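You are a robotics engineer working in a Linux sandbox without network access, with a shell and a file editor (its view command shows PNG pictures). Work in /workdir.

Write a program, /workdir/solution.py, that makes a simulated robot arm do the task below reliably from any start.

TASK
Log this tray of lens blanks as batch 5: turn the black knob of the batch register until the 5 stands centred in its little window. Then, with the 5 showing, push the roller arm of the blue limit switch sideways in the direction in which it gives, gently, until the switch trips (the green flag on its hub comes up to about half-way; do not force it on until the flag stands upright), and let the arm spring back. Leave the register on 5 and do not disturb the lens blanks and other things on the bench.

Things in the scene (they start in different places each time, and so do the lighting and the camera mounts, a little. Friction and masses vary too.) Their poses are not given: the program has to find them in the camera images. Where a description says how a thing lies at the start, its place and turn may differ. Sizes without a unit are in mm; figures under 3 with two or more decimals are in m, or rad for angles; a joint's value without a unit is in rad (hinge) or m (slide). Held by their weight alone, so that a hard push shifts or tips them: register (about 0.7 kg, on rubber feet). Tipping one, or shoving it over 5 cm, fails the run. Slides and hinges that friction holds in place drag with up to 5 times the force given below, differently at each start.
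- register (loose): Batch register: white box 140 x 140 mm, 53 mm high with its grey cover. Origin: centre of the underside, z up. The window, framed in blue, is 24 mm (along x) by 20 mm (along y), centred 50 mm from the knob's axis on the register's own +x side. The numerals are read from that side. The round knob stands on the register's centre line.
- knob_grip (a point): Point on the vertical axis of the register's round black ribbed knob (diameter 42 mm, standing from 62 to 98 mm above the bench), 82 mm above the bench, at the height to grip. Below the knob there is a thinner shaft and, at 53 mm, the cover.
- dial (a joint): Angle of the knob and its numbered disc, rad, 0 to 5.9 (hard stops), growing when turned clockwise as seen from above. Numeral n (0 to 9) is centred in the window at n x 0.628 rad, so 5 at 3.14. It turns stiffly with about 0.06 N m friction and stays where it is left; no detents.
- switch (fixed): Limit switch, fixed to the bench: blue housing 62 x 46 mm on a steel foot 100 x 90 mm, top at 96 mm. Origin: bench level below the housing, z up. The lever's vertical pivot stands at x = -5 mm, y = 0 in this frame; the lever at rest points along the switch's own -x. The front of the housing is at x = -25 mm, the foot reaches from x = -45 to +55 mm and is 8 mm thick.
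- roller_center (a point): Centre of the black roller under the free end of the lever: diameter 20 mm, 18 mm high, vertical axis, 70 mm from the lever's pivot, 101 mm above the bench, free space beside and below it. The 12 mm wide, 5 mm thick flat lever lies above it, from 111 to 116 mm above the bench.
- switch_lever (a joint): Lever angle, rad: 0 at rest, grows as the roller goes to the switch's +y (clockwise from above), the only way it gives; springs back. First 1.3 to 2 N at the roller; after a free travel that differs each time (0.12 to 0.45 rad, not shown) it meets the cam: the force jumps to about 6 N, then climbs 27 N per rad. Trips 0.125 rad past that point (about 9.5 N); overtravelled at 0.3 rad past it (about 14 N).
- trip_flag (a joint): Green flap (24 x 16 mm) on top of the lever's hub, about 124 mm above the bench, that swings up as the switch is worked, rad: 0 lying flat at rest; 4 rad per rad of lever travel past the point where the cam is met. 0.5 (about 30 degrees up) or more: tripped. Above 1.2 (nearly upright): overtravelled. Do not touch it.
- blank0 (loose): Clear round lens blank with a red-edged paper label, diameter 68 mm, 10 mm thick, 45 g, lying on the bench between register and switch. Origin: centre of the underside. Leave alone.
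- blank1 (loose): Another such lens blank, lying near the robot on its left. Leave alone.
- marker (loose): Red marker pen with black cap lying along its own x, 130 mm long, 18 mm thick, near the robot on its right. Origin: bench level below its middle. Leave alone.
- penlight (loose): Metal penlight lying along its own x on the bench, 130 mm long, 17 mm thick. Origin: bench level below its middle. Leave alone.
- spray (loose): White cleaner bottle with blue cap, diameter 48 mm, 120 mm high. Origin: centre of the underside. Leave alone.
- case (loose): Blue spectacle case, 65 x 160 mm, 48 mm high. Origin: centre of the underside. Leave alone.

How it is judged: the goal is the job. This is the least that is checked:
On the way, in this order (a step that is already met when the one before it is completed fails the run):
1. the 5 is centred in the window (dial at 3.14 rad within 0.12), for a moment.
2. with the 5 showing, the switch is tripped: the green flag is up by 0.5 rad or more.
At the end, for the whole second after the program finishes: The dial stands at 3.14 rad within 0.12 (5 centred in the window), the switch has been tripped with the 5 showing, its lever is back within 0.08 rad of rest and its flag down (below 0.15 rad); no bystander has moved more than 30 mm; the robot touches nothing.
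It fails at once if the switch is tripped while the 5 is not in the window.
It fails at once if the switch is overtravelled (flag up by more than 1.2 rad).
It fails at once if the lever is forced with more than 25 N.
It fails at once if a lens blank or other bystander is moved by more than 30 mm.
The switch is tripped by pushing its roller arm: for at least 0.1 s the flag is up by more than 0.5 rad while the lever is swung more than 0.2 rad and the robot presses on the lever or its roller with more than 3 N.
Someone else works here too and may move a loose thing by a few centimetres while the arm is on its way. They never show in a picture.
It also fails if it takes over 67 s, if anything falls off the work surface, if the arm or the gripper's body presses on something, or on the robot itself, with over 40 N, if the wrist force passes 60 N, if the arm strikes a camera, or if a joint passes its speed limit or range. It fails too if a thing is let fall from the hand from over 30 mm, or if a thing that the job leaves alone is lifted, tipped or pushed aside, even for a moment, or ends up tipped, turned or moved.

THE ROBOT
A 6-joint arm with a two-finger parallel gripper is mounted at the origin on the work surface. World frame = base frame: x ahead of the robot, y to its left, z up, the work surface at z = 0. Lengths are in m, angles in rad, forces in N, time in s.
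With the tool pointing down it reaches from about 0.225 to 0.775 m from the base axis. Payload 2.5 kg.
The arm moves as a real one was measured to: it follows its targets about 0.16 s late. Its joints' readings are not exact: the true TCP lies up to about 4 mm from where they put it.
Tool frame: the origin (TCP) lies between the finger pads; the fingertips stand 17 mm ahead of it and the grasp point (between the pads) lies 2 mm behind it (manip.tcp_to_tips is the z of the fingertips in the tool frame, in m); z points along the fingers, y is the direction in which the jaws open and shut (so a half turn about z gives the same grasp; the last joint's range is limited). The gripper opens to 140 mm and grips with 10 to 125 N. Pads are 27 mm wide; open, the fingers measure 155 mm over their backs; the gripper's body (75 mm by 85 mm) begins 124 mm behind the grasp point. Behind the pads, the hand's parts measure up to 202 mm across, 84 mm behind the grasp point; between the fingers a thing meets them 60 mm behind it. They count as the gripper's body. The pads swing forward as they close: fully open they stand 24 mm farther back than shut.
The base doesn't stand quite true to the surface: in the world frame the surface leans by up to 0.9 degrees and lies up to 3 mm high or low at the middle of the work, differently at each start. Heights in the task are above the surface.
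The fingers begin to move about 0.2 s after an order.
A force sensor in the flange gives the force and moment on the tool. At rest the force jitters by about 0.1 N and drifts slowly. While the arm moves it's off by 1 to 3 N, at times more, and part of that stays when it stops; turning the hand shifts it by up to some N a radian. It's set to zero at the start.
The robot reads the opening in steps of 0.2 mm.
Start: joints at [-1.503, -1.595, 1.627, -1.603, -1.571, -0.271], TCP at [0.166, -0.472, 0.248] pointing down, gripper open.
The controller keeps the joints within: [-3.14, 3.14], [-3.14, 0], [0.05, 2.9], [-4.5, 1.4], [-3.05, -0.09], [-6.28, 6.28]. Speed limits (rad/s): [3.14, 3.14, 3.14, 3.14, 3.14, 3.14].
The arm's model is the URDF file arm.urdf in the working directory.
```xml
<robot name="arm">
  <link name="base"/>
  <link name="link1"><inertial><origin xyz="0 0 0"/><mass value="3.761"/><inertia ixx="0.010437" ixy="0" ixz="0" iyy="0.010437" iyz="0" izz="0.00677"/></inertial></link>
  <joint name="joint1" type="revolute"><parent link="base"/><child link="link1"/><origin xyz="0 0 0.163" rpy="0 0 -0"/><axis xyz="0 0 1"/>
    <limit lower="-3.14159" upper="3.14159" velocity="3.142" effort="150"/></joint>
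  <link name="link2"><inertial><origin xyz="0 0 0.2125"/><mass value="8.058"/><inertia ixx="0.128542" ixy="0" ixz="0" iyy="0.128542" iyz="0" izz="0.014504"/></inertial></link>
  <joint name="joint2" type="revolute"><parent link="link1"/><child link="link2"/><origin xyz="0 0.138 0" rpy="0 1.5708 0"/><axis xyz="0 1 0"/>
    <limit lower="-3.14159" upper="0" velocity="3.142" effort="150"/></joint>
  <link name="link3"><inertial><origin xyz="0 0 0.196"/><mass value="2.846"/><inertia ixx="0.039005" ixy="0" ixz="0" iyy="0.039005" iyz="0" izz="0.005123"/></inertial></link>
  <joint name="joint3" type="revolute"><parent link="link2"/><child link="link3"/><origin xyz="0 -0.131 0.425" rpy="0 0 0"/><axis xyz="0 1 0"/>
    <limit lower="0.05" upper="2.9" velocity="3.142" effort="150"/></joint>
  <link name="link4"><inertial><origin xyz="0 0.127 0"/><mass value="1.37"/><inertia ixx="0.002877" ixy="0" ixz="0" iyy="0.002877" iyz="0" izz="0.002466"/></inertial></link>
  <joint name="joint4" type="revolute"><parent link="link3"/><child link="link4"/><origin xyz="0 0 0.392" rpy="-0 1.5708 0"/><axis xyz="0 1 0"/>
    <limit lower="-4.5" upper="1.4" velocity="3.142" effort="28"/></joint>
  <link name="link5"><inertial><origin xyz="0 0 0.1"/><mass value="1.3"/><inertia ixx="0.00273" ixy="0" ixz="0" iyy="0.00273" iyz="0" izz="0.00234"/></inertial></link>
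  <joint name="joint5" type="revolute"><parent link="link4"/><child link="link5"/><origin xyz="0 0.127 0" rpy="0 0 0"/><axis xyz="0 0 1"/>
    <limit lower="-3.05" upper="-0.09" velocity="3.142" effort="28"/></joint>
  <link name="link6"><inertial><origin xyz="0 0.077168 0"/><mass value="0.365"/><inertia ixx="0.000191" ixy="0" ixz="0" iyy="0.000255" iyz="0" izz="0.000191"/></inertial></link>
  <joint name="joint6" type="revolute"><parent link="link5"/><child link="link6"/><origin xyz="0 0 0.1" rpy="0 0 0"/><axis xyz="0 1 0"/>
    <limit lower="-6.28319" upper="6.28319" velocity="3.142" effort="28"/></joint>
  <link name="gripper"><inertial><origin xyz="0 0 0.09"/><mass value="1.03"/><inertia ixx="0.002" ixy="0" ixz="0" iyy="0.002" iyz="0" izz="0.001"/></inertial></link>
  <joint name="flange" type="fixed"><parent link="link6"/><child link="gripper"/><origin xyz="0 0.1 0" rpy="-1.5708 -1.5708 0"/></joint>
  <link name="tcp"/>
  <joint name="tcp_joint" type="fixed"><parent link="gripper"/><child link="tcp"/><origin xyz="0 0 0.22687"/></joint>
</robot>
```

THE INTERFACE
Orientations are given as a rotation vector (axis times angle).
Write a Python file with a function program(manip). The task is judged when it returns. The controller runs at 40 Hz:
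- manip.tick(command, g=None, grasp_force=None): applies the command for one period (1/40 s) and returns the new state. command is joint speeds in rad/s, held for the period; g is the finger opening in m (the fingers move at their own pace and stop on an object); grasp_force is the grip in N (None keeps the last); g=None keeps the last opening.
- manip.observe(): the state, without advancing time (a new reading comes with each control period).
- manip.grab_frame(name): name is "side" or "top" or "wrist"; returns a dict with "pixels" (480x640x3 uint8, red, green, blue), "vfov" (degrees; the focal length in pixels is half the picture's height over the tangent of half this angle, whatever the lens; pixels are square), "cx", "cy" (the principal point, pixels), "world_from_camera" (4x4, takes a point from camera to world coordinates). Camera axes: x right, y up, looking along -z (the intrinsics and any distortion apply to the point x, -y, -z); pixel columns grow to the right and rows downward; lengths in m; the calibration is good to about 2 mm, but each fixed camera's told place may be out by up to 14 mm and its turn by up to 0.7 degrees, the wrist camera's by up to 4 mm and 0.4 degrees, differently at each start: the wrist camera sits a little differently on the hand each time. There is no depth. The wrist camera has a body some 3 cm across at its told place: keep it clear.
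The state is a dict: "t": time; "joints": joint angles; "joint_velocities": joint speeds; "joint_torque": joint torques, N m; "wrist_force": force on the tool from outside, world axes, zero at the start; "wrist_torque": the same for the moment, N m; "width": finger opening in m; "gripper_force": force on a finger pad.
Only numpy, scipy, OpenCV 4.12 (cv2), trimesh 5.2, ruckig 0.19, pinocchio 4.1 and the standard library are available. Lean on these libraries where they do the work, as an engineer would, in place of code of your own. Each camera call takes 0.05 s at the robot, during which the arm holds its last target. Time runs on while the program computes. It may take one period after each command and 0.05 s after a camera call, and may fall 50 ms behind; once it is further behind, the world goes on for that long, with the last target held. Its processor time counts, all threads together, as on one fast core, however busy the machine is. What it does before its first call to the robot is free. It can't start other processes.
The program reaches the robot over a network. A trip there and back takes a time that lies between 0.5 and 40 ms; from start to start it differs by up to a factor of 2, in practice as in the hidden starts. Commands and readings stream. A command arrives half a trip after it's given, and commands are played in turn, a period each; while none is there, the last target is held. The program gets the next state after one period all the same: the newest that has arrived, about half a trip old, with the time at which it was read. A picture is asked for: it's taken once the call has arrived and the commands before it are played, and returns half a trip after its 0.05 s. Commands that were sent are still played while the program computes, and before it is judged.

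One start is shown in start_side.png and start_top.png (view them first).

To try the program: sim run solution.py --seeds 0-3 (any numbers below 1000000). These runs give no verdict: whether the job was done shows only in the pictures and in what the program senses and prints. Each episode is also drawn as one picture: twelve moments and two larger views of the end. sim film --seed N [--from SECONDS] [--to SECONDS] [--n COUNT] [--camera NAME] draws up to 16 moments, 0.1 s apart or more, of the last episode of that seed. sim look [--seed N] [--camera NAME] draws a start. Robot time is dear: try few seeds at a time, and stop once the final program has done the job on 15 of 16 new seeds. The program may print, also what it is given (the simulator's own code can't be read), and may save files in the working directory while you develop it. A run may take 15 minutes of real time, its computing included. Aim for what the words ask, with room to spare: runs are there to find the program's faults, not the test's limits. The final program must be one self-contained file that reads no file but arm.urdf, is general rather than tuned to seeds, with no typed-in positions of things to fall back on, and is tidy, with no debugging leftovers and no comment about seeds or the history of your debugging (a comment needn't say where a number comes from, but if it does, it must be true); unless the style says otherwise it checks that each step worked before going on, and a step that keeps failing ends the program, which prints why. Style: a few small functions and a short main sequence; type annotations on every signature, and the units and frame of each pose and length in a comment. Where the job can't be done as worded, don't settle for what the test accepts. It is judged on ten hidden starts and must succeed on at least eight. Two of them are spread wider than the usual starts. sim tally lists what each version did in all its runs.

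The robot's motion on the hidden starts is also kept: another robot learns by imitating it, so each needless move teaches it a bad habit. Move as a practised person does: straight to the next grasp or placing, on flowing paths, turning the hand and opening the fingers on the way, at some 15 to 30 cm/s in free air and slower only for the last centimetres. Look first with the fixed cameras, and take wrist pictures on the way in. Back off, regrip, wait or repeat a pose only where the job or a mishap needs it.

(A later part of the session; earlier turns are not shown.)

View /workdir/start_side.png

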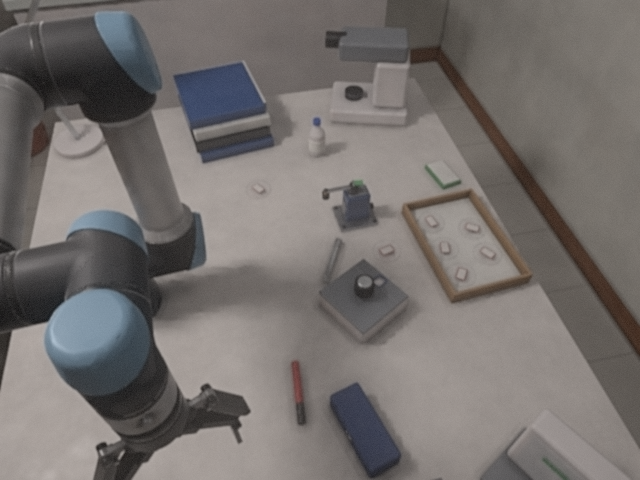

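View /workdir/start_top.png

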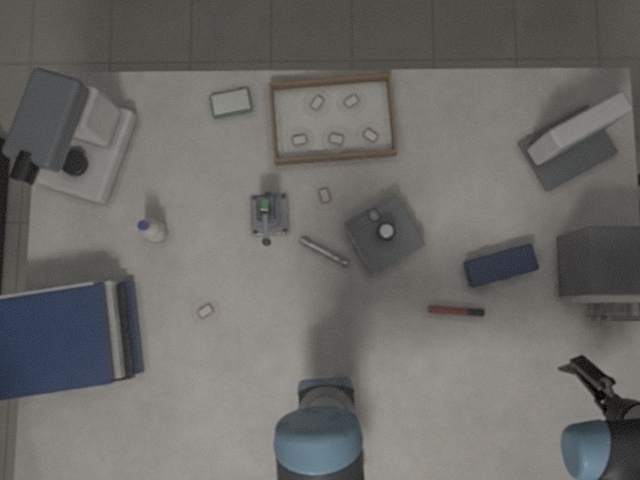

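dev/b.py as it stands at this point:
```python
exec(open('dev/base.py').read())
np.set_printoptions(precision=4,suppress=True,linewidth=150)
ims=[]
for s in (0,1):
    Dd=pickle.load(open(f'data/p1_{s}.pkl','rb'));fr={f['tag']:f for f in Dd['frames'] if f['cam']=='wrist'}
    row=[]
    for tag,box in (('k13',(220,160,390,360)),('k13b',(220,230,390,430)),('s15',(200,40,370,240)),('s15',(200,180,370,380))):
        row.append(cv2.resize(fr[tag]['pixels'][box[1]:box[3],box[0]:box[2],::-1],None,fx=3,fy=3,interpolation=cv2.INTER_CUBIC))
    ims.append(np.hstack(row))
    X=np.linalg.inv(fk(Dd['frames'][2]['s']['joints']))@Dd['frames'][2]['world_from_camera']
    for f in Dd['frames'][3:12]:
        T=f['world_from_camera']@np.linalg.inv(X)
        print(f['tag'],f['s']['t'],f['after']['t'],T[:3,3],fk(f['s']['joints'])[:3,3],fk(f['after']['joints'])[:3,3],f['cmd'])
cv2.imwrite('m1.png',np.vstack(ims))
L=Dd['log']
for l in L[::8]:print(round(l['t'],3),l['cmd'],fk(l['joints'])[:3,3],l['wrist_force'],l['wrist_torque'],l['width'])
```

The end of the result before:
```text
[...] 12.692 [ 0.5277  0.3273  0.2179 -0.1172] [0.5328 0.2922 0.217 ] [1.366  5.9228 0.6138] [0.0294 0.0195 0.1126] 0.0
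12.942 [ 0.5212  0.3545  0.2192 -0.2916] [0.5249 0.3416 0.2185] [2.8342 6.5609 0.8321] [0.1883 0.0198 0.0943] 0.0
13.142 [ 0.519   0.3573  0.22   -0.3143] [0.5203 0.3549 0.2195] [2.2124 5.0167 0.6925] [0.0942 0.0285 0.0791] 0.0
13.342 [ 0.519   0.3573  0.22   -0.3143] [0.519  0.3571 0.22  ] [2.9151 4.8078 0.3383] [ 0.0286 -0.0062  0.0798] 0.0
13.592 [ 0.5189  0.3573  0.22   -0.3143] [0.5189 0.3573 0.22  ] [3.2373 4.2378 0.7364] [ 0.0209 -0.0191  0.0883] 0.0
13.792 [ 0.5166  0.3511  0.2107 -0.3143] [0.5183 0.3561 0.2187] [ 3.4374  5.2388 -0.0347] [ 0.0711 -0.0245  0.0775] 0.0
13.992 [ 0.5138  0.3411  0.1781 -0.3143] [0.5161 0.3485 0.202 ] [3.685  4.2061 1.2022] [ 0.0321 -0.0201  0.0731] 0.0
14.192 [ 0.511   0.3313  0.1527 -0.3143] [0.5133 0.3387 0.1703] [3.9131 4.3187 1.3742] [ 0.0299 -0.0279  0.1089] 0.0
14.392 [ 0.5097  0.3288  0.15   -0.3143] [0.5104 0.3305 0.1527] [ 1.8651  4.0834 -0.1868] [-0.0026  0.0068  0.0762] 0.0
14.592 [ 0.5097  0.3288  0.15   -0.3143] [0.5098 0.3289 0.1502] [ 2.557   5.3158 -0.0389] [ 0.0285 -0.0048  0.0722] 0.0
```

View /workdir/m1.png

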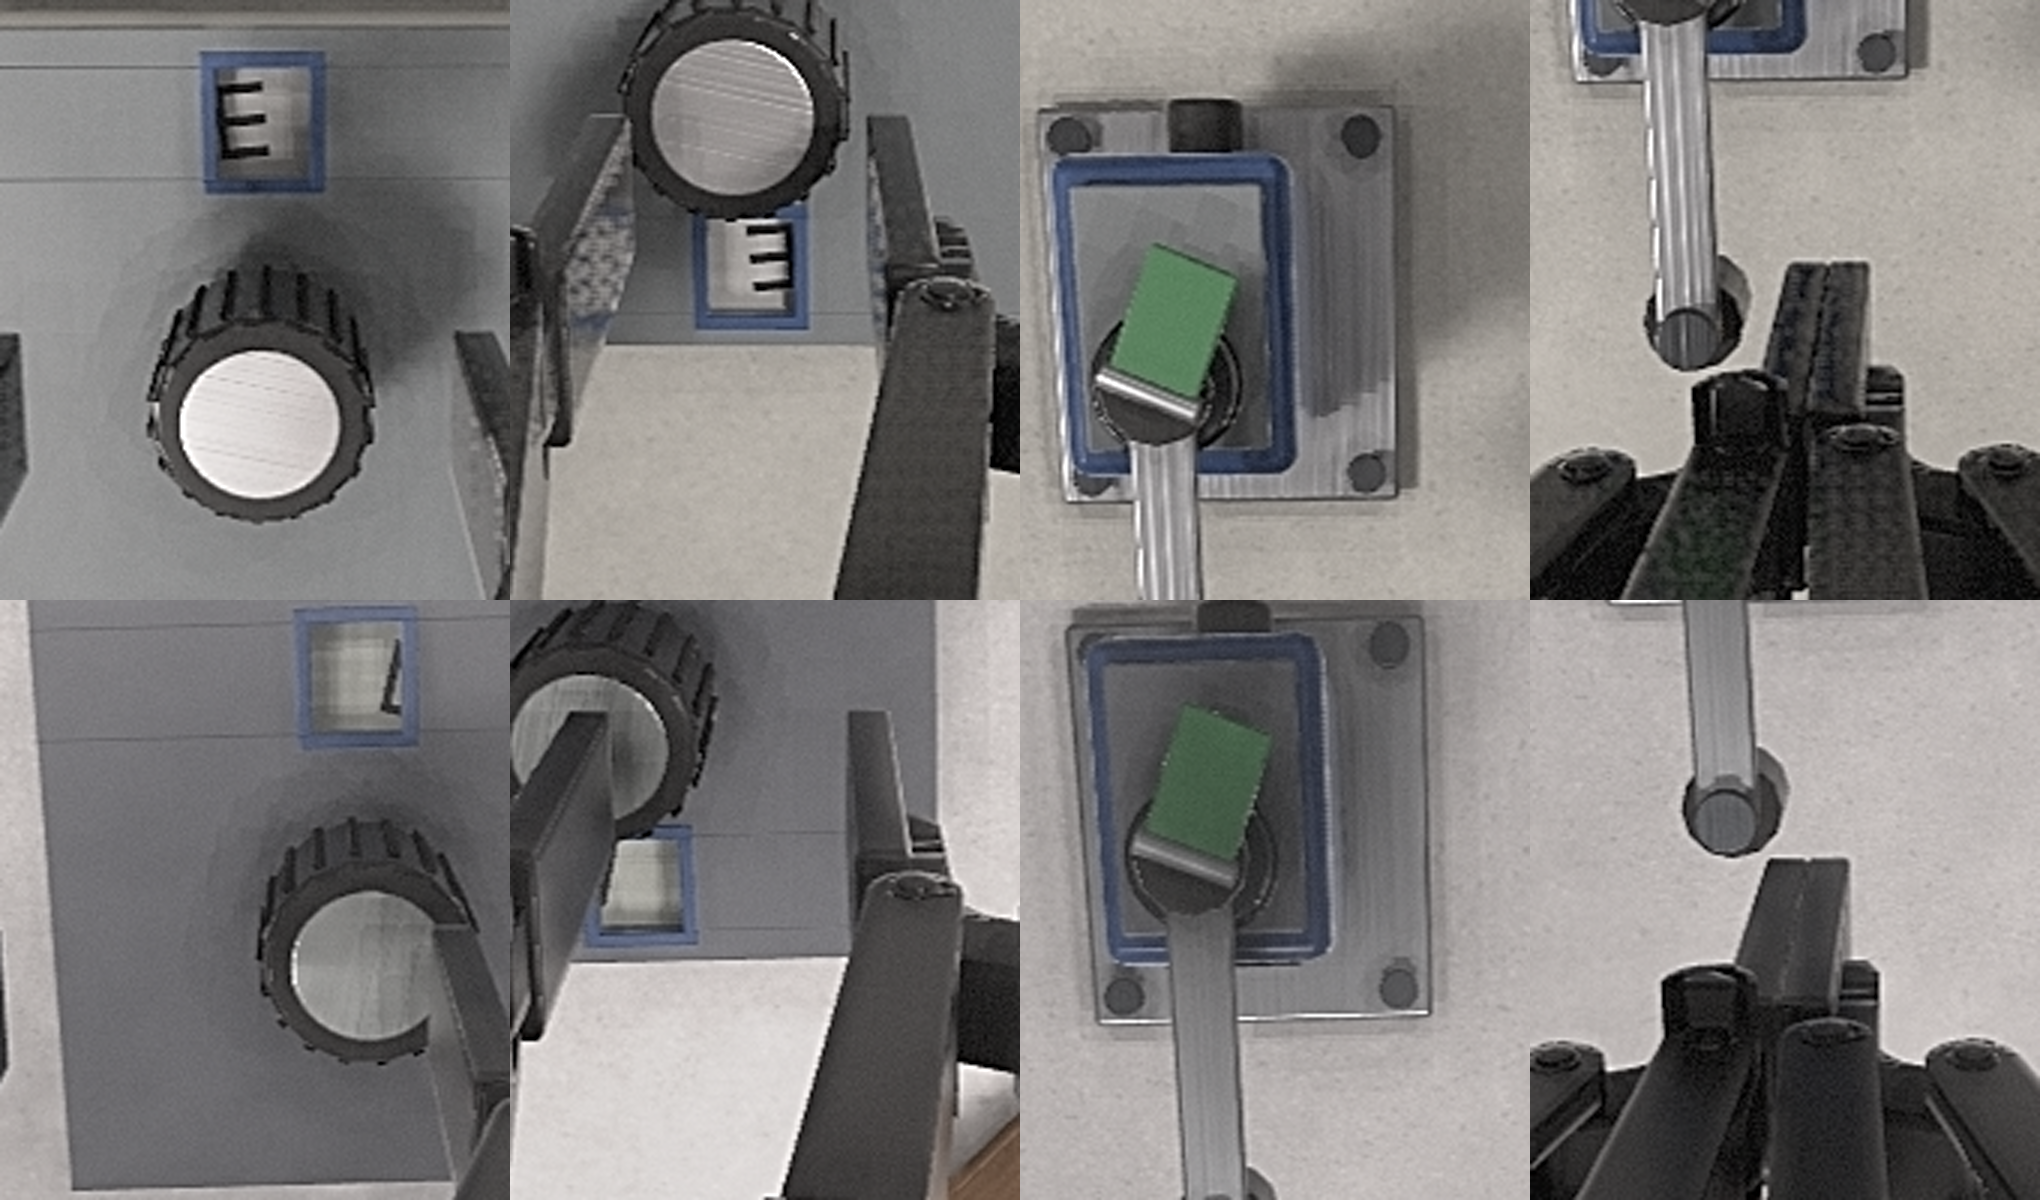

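```bash
cd /workdir; for s in $(seq 0 47); do p=$(sim look --seed $s --camera wrist | awk '{print $2}'); mv $p looks/wrist_$s.png; done; for s in $(seq 24 71); do for c in top; do p=$(sim look --seed $s --camera $c | awk '{print $2}'); mv $p looks/${c}_$s.png; done; done
python -c "
import cv2,numpy as np
ims=[cv2.imread(f'looks/wrist_{s}.png') for s in range(48)]
ims=[cv2.resize(np.hstack([i[255:345,100:180],i[255:345,405:485]]),None,fx=2,fy=2) for i in ims]
cv2.imwrite('m1.png',np.vstack([np.hstack(ims[r*6:r*6+6]) for r in range(8)]))
"
```

View /workdir/m1.png

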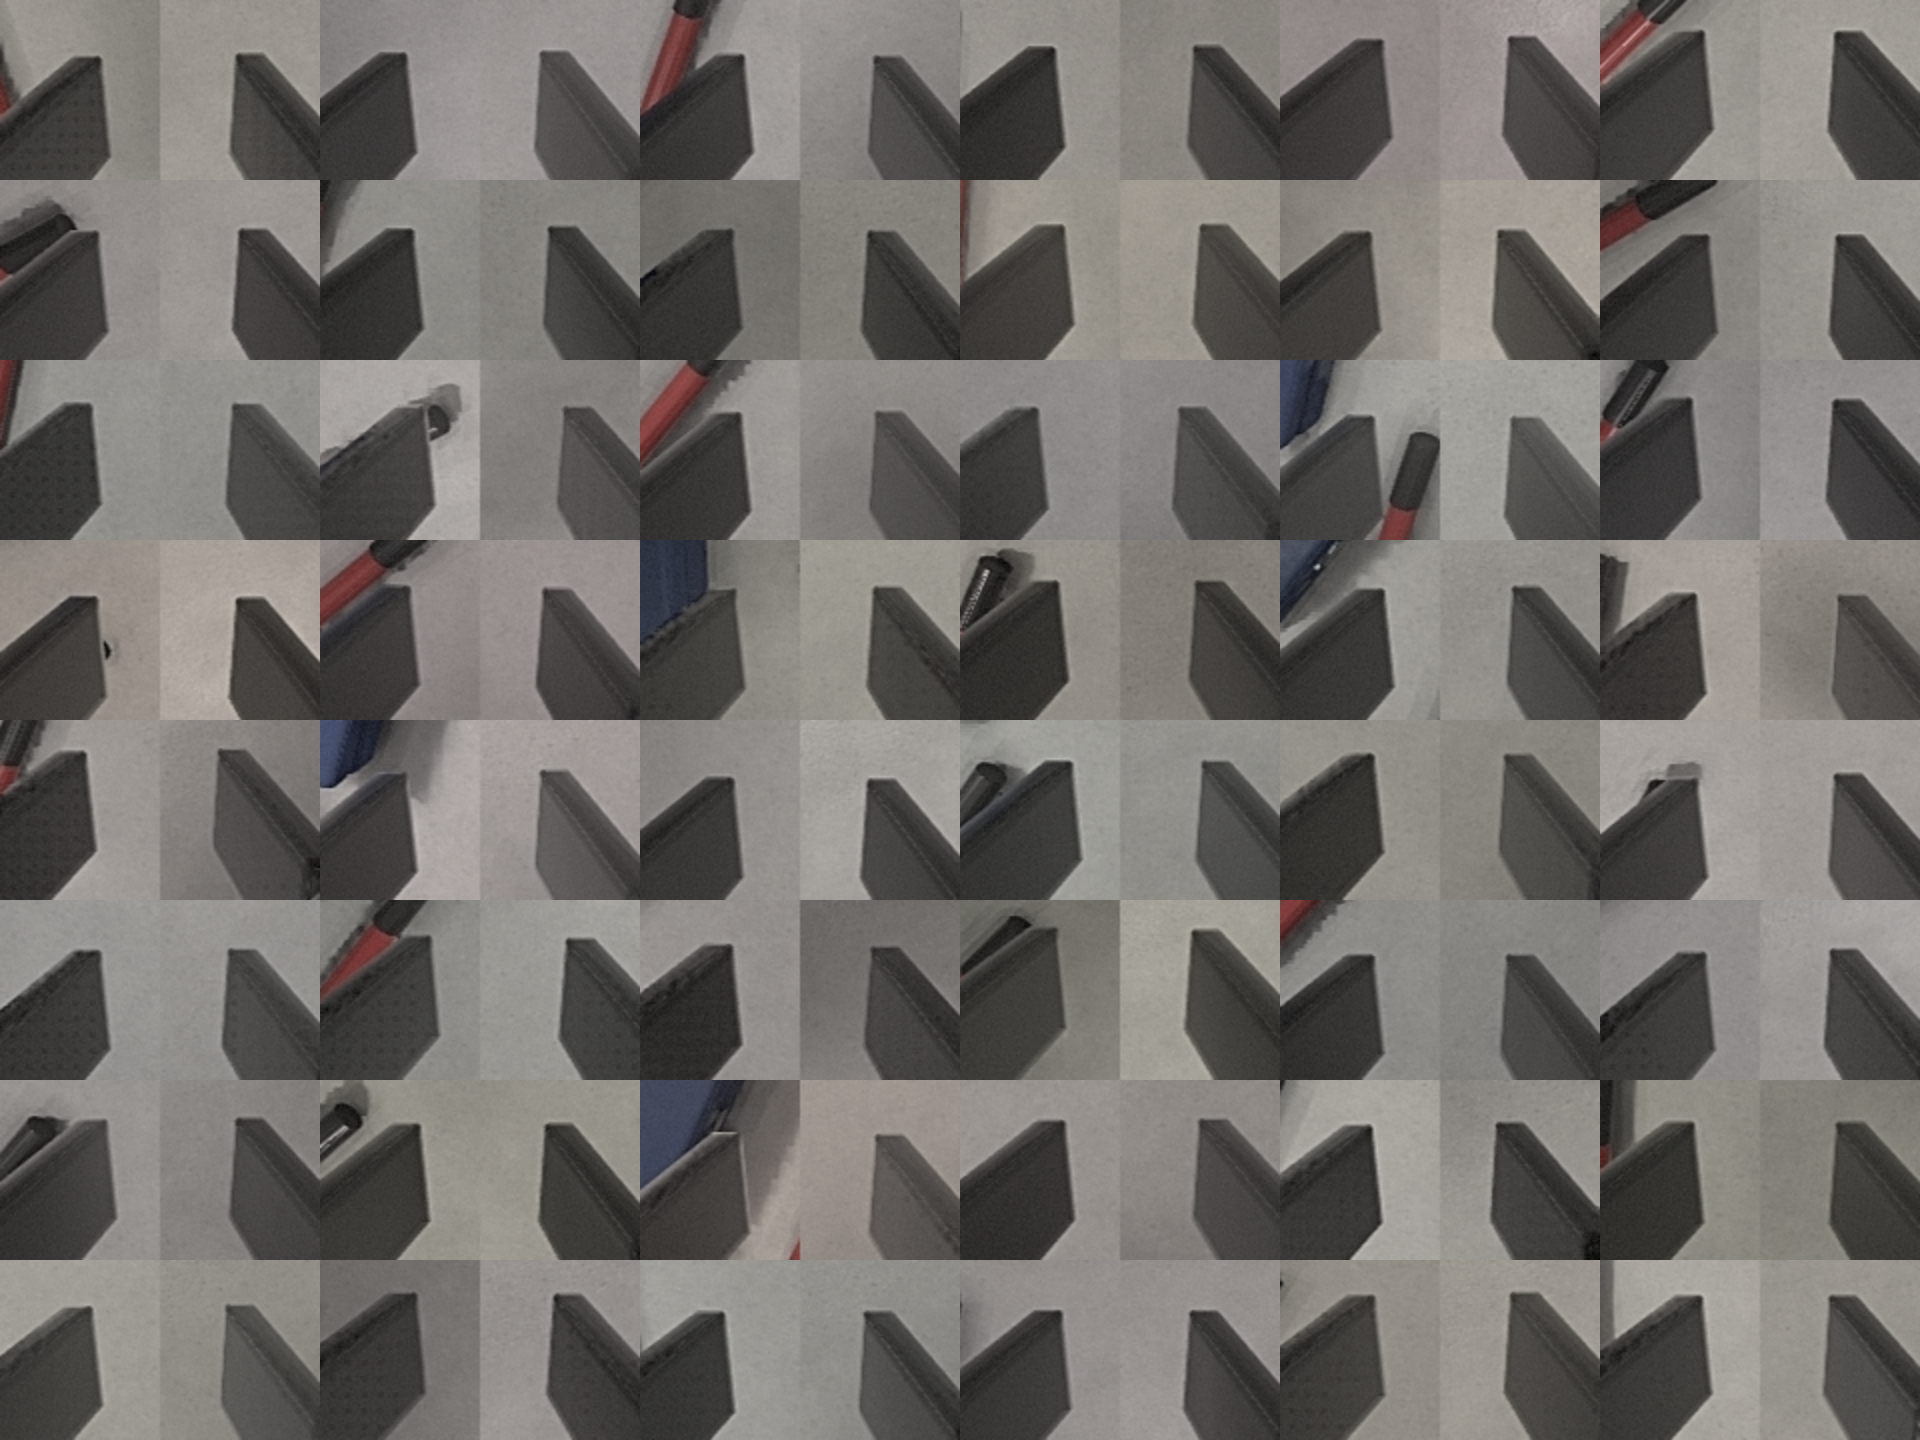

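```bash
cd /workdir; cat > dev/edge.py <<'E'
exec(open('dev/base.py').read())
from scipy.optimize import least_squares
np.set_printoptions(precision=4,suppress=True,linewidth=170)
def sample(img,uv):
    uv=uv.astype(np.float32);return cv2.remap(img,uv[...,0],uv[...,1],cv2.INTER_LINEAR,borderMode=cv2.BORDER_REPLICATE)
def chain(c,step=.002):
    c=np.array(c,float);out=[]
    for a,b in zip(c[:-1],c[1:]):
        n=max(2,int(np.linalg.norm(b-a)/step));p=a+np.linspace(0.08,.92,n+1)[:,None]*(b-a);out.append(np.stack([p[:-1],p[1:]],1))
    return np.concatenate(out)
def circle(r,z,n=48):
    a=np.linspace(0,2*np.pi,n,endpoint=False)[:,None]+[-.01,.01];return np.stack([r*np.cos(a),r*np.sin(a),z+0*a],-1)
def fit(img,outline,p,reaches,sign=1,prior=None):
    p=np.array(p,float);p0=p.copy()
    for reach in reaches:
        e=outline(p);mid=e.mean(1);t=e[:,1]-e[:,0];n=np.stack([-t[:,1],t[:,0]],1)/np.linalg.norm(t,axis=1)[:,None]
        s=np.arange(-reach-1,reach+1.01,.5);pr=sample(img,mid[:,None]+s[:,None]*n[:,None]);g=(pr[:,2:]-pr[:,:-2])*sign
        if sign==0:g=np.abs(pr[:,2:]-pr[:,:-2])
        k=g[:,1:-1].argmax(1)+1;i=np.arange(len(k));a,b,c=g[i,k-1],g[i,k],g[i,k+1]
        off=s[k+1]+.25*np.clip((a-c)/np.minimum(a-2*b+c,-1e-6),-1,1);q=mid+off[:,None]*n
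        r=lambda p:((outline(p).mean(1)-q)*n).sum(1)
        p=least_squares(r,p,loss='cauchy',f_scale=max(.4,reach/6),x_scale='jac').x
    return p,np.mean(np.abs(r(p))<.7),r(p)
def gray(px):return cv2.GaussianBlur(px.astype(np.float32).mean(2),(0,0),.8)
S0=pickle.load(open('data/start0.pkl','rb'));X=np.linalg.inv(fk(S0['s']['joints']))@S0['wrist']['world_from_camera']
def pads(w,z,th=.0065):
    h=.0135
    L=[(h,-w/2-th,z-.02),(h,-w/2-th,z),(h,-w/2,z),(-h,-w/2,z),(-h,-w/2,z-.02)]
    R=[(x,-y,zz) for x,y,zz in L[::-1]]
    return np.concatenate([chain(L),chain(R)])
E
cat > dev/c.py <<'E'
exec(open('dev/edge.py').read())
fr=dict(S0['wrist'],world_from_camera=X);R=[]
for s in range(48):
    g=gray(cv2.imread(f'looks/wrist_{s}.png'))
    p,sup,r=fit(g,lambda p:project(fr,pads(.14,-.007)+p),[0,0,0],(14,5),-1)
    p2,sup2,r=fit(g,lambda p:project(fr,pads(.14+p[4],-.007,p[3])+p[:3]),[*p,.0065,0],(3,2),-1)
    R.append([*p*1e3,sup,*p2*1e3,sup2])
R=np.array(R);print(R[:12]);print(R.mean(0),R.std(0),R.min(0),R.max(0),sep='\n')
for s in (0,1):
    Dd=pickle.load(open(f'data/p1_{s}.pkl','rb'))
    for f in Dd['frames'][2:20:2]:
        w=f['s']['width'];g=gray(f['pixels']);z=.017-.024*(w/.14)**2
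        p,sup,r=fit(g,lambda p:project(fr,pads(w,z,.007)+p),[0,0,0],(14,5,2),-1);print(f['tag'],w,z,p*1e3,sup)
E
python dev/c.py
```

```text
Traceback (most recent call last):
  File "/workdir/dev/c.py", line 6, in <module>
    p2,sup2,r=fit(g,lambda p:project(fr,pads(.14+p[4],-.007,p[3])+p[:3]),[*p,.0065,0],(3,2),-1)
              ~~~^^^^^^^^^^^^^^^^^^^^^^^^^^^^^^^^^^^^^^^^^^^^^^^^^^^^^^^^^^^^^^^^^^^^^^^^^^^^^^
  File "<string>", line 22, in fit
  File "<string>", line 21, in <lambda>
ValueError: operands could not be broadcast together with shapes (70,2) (72,2)
```

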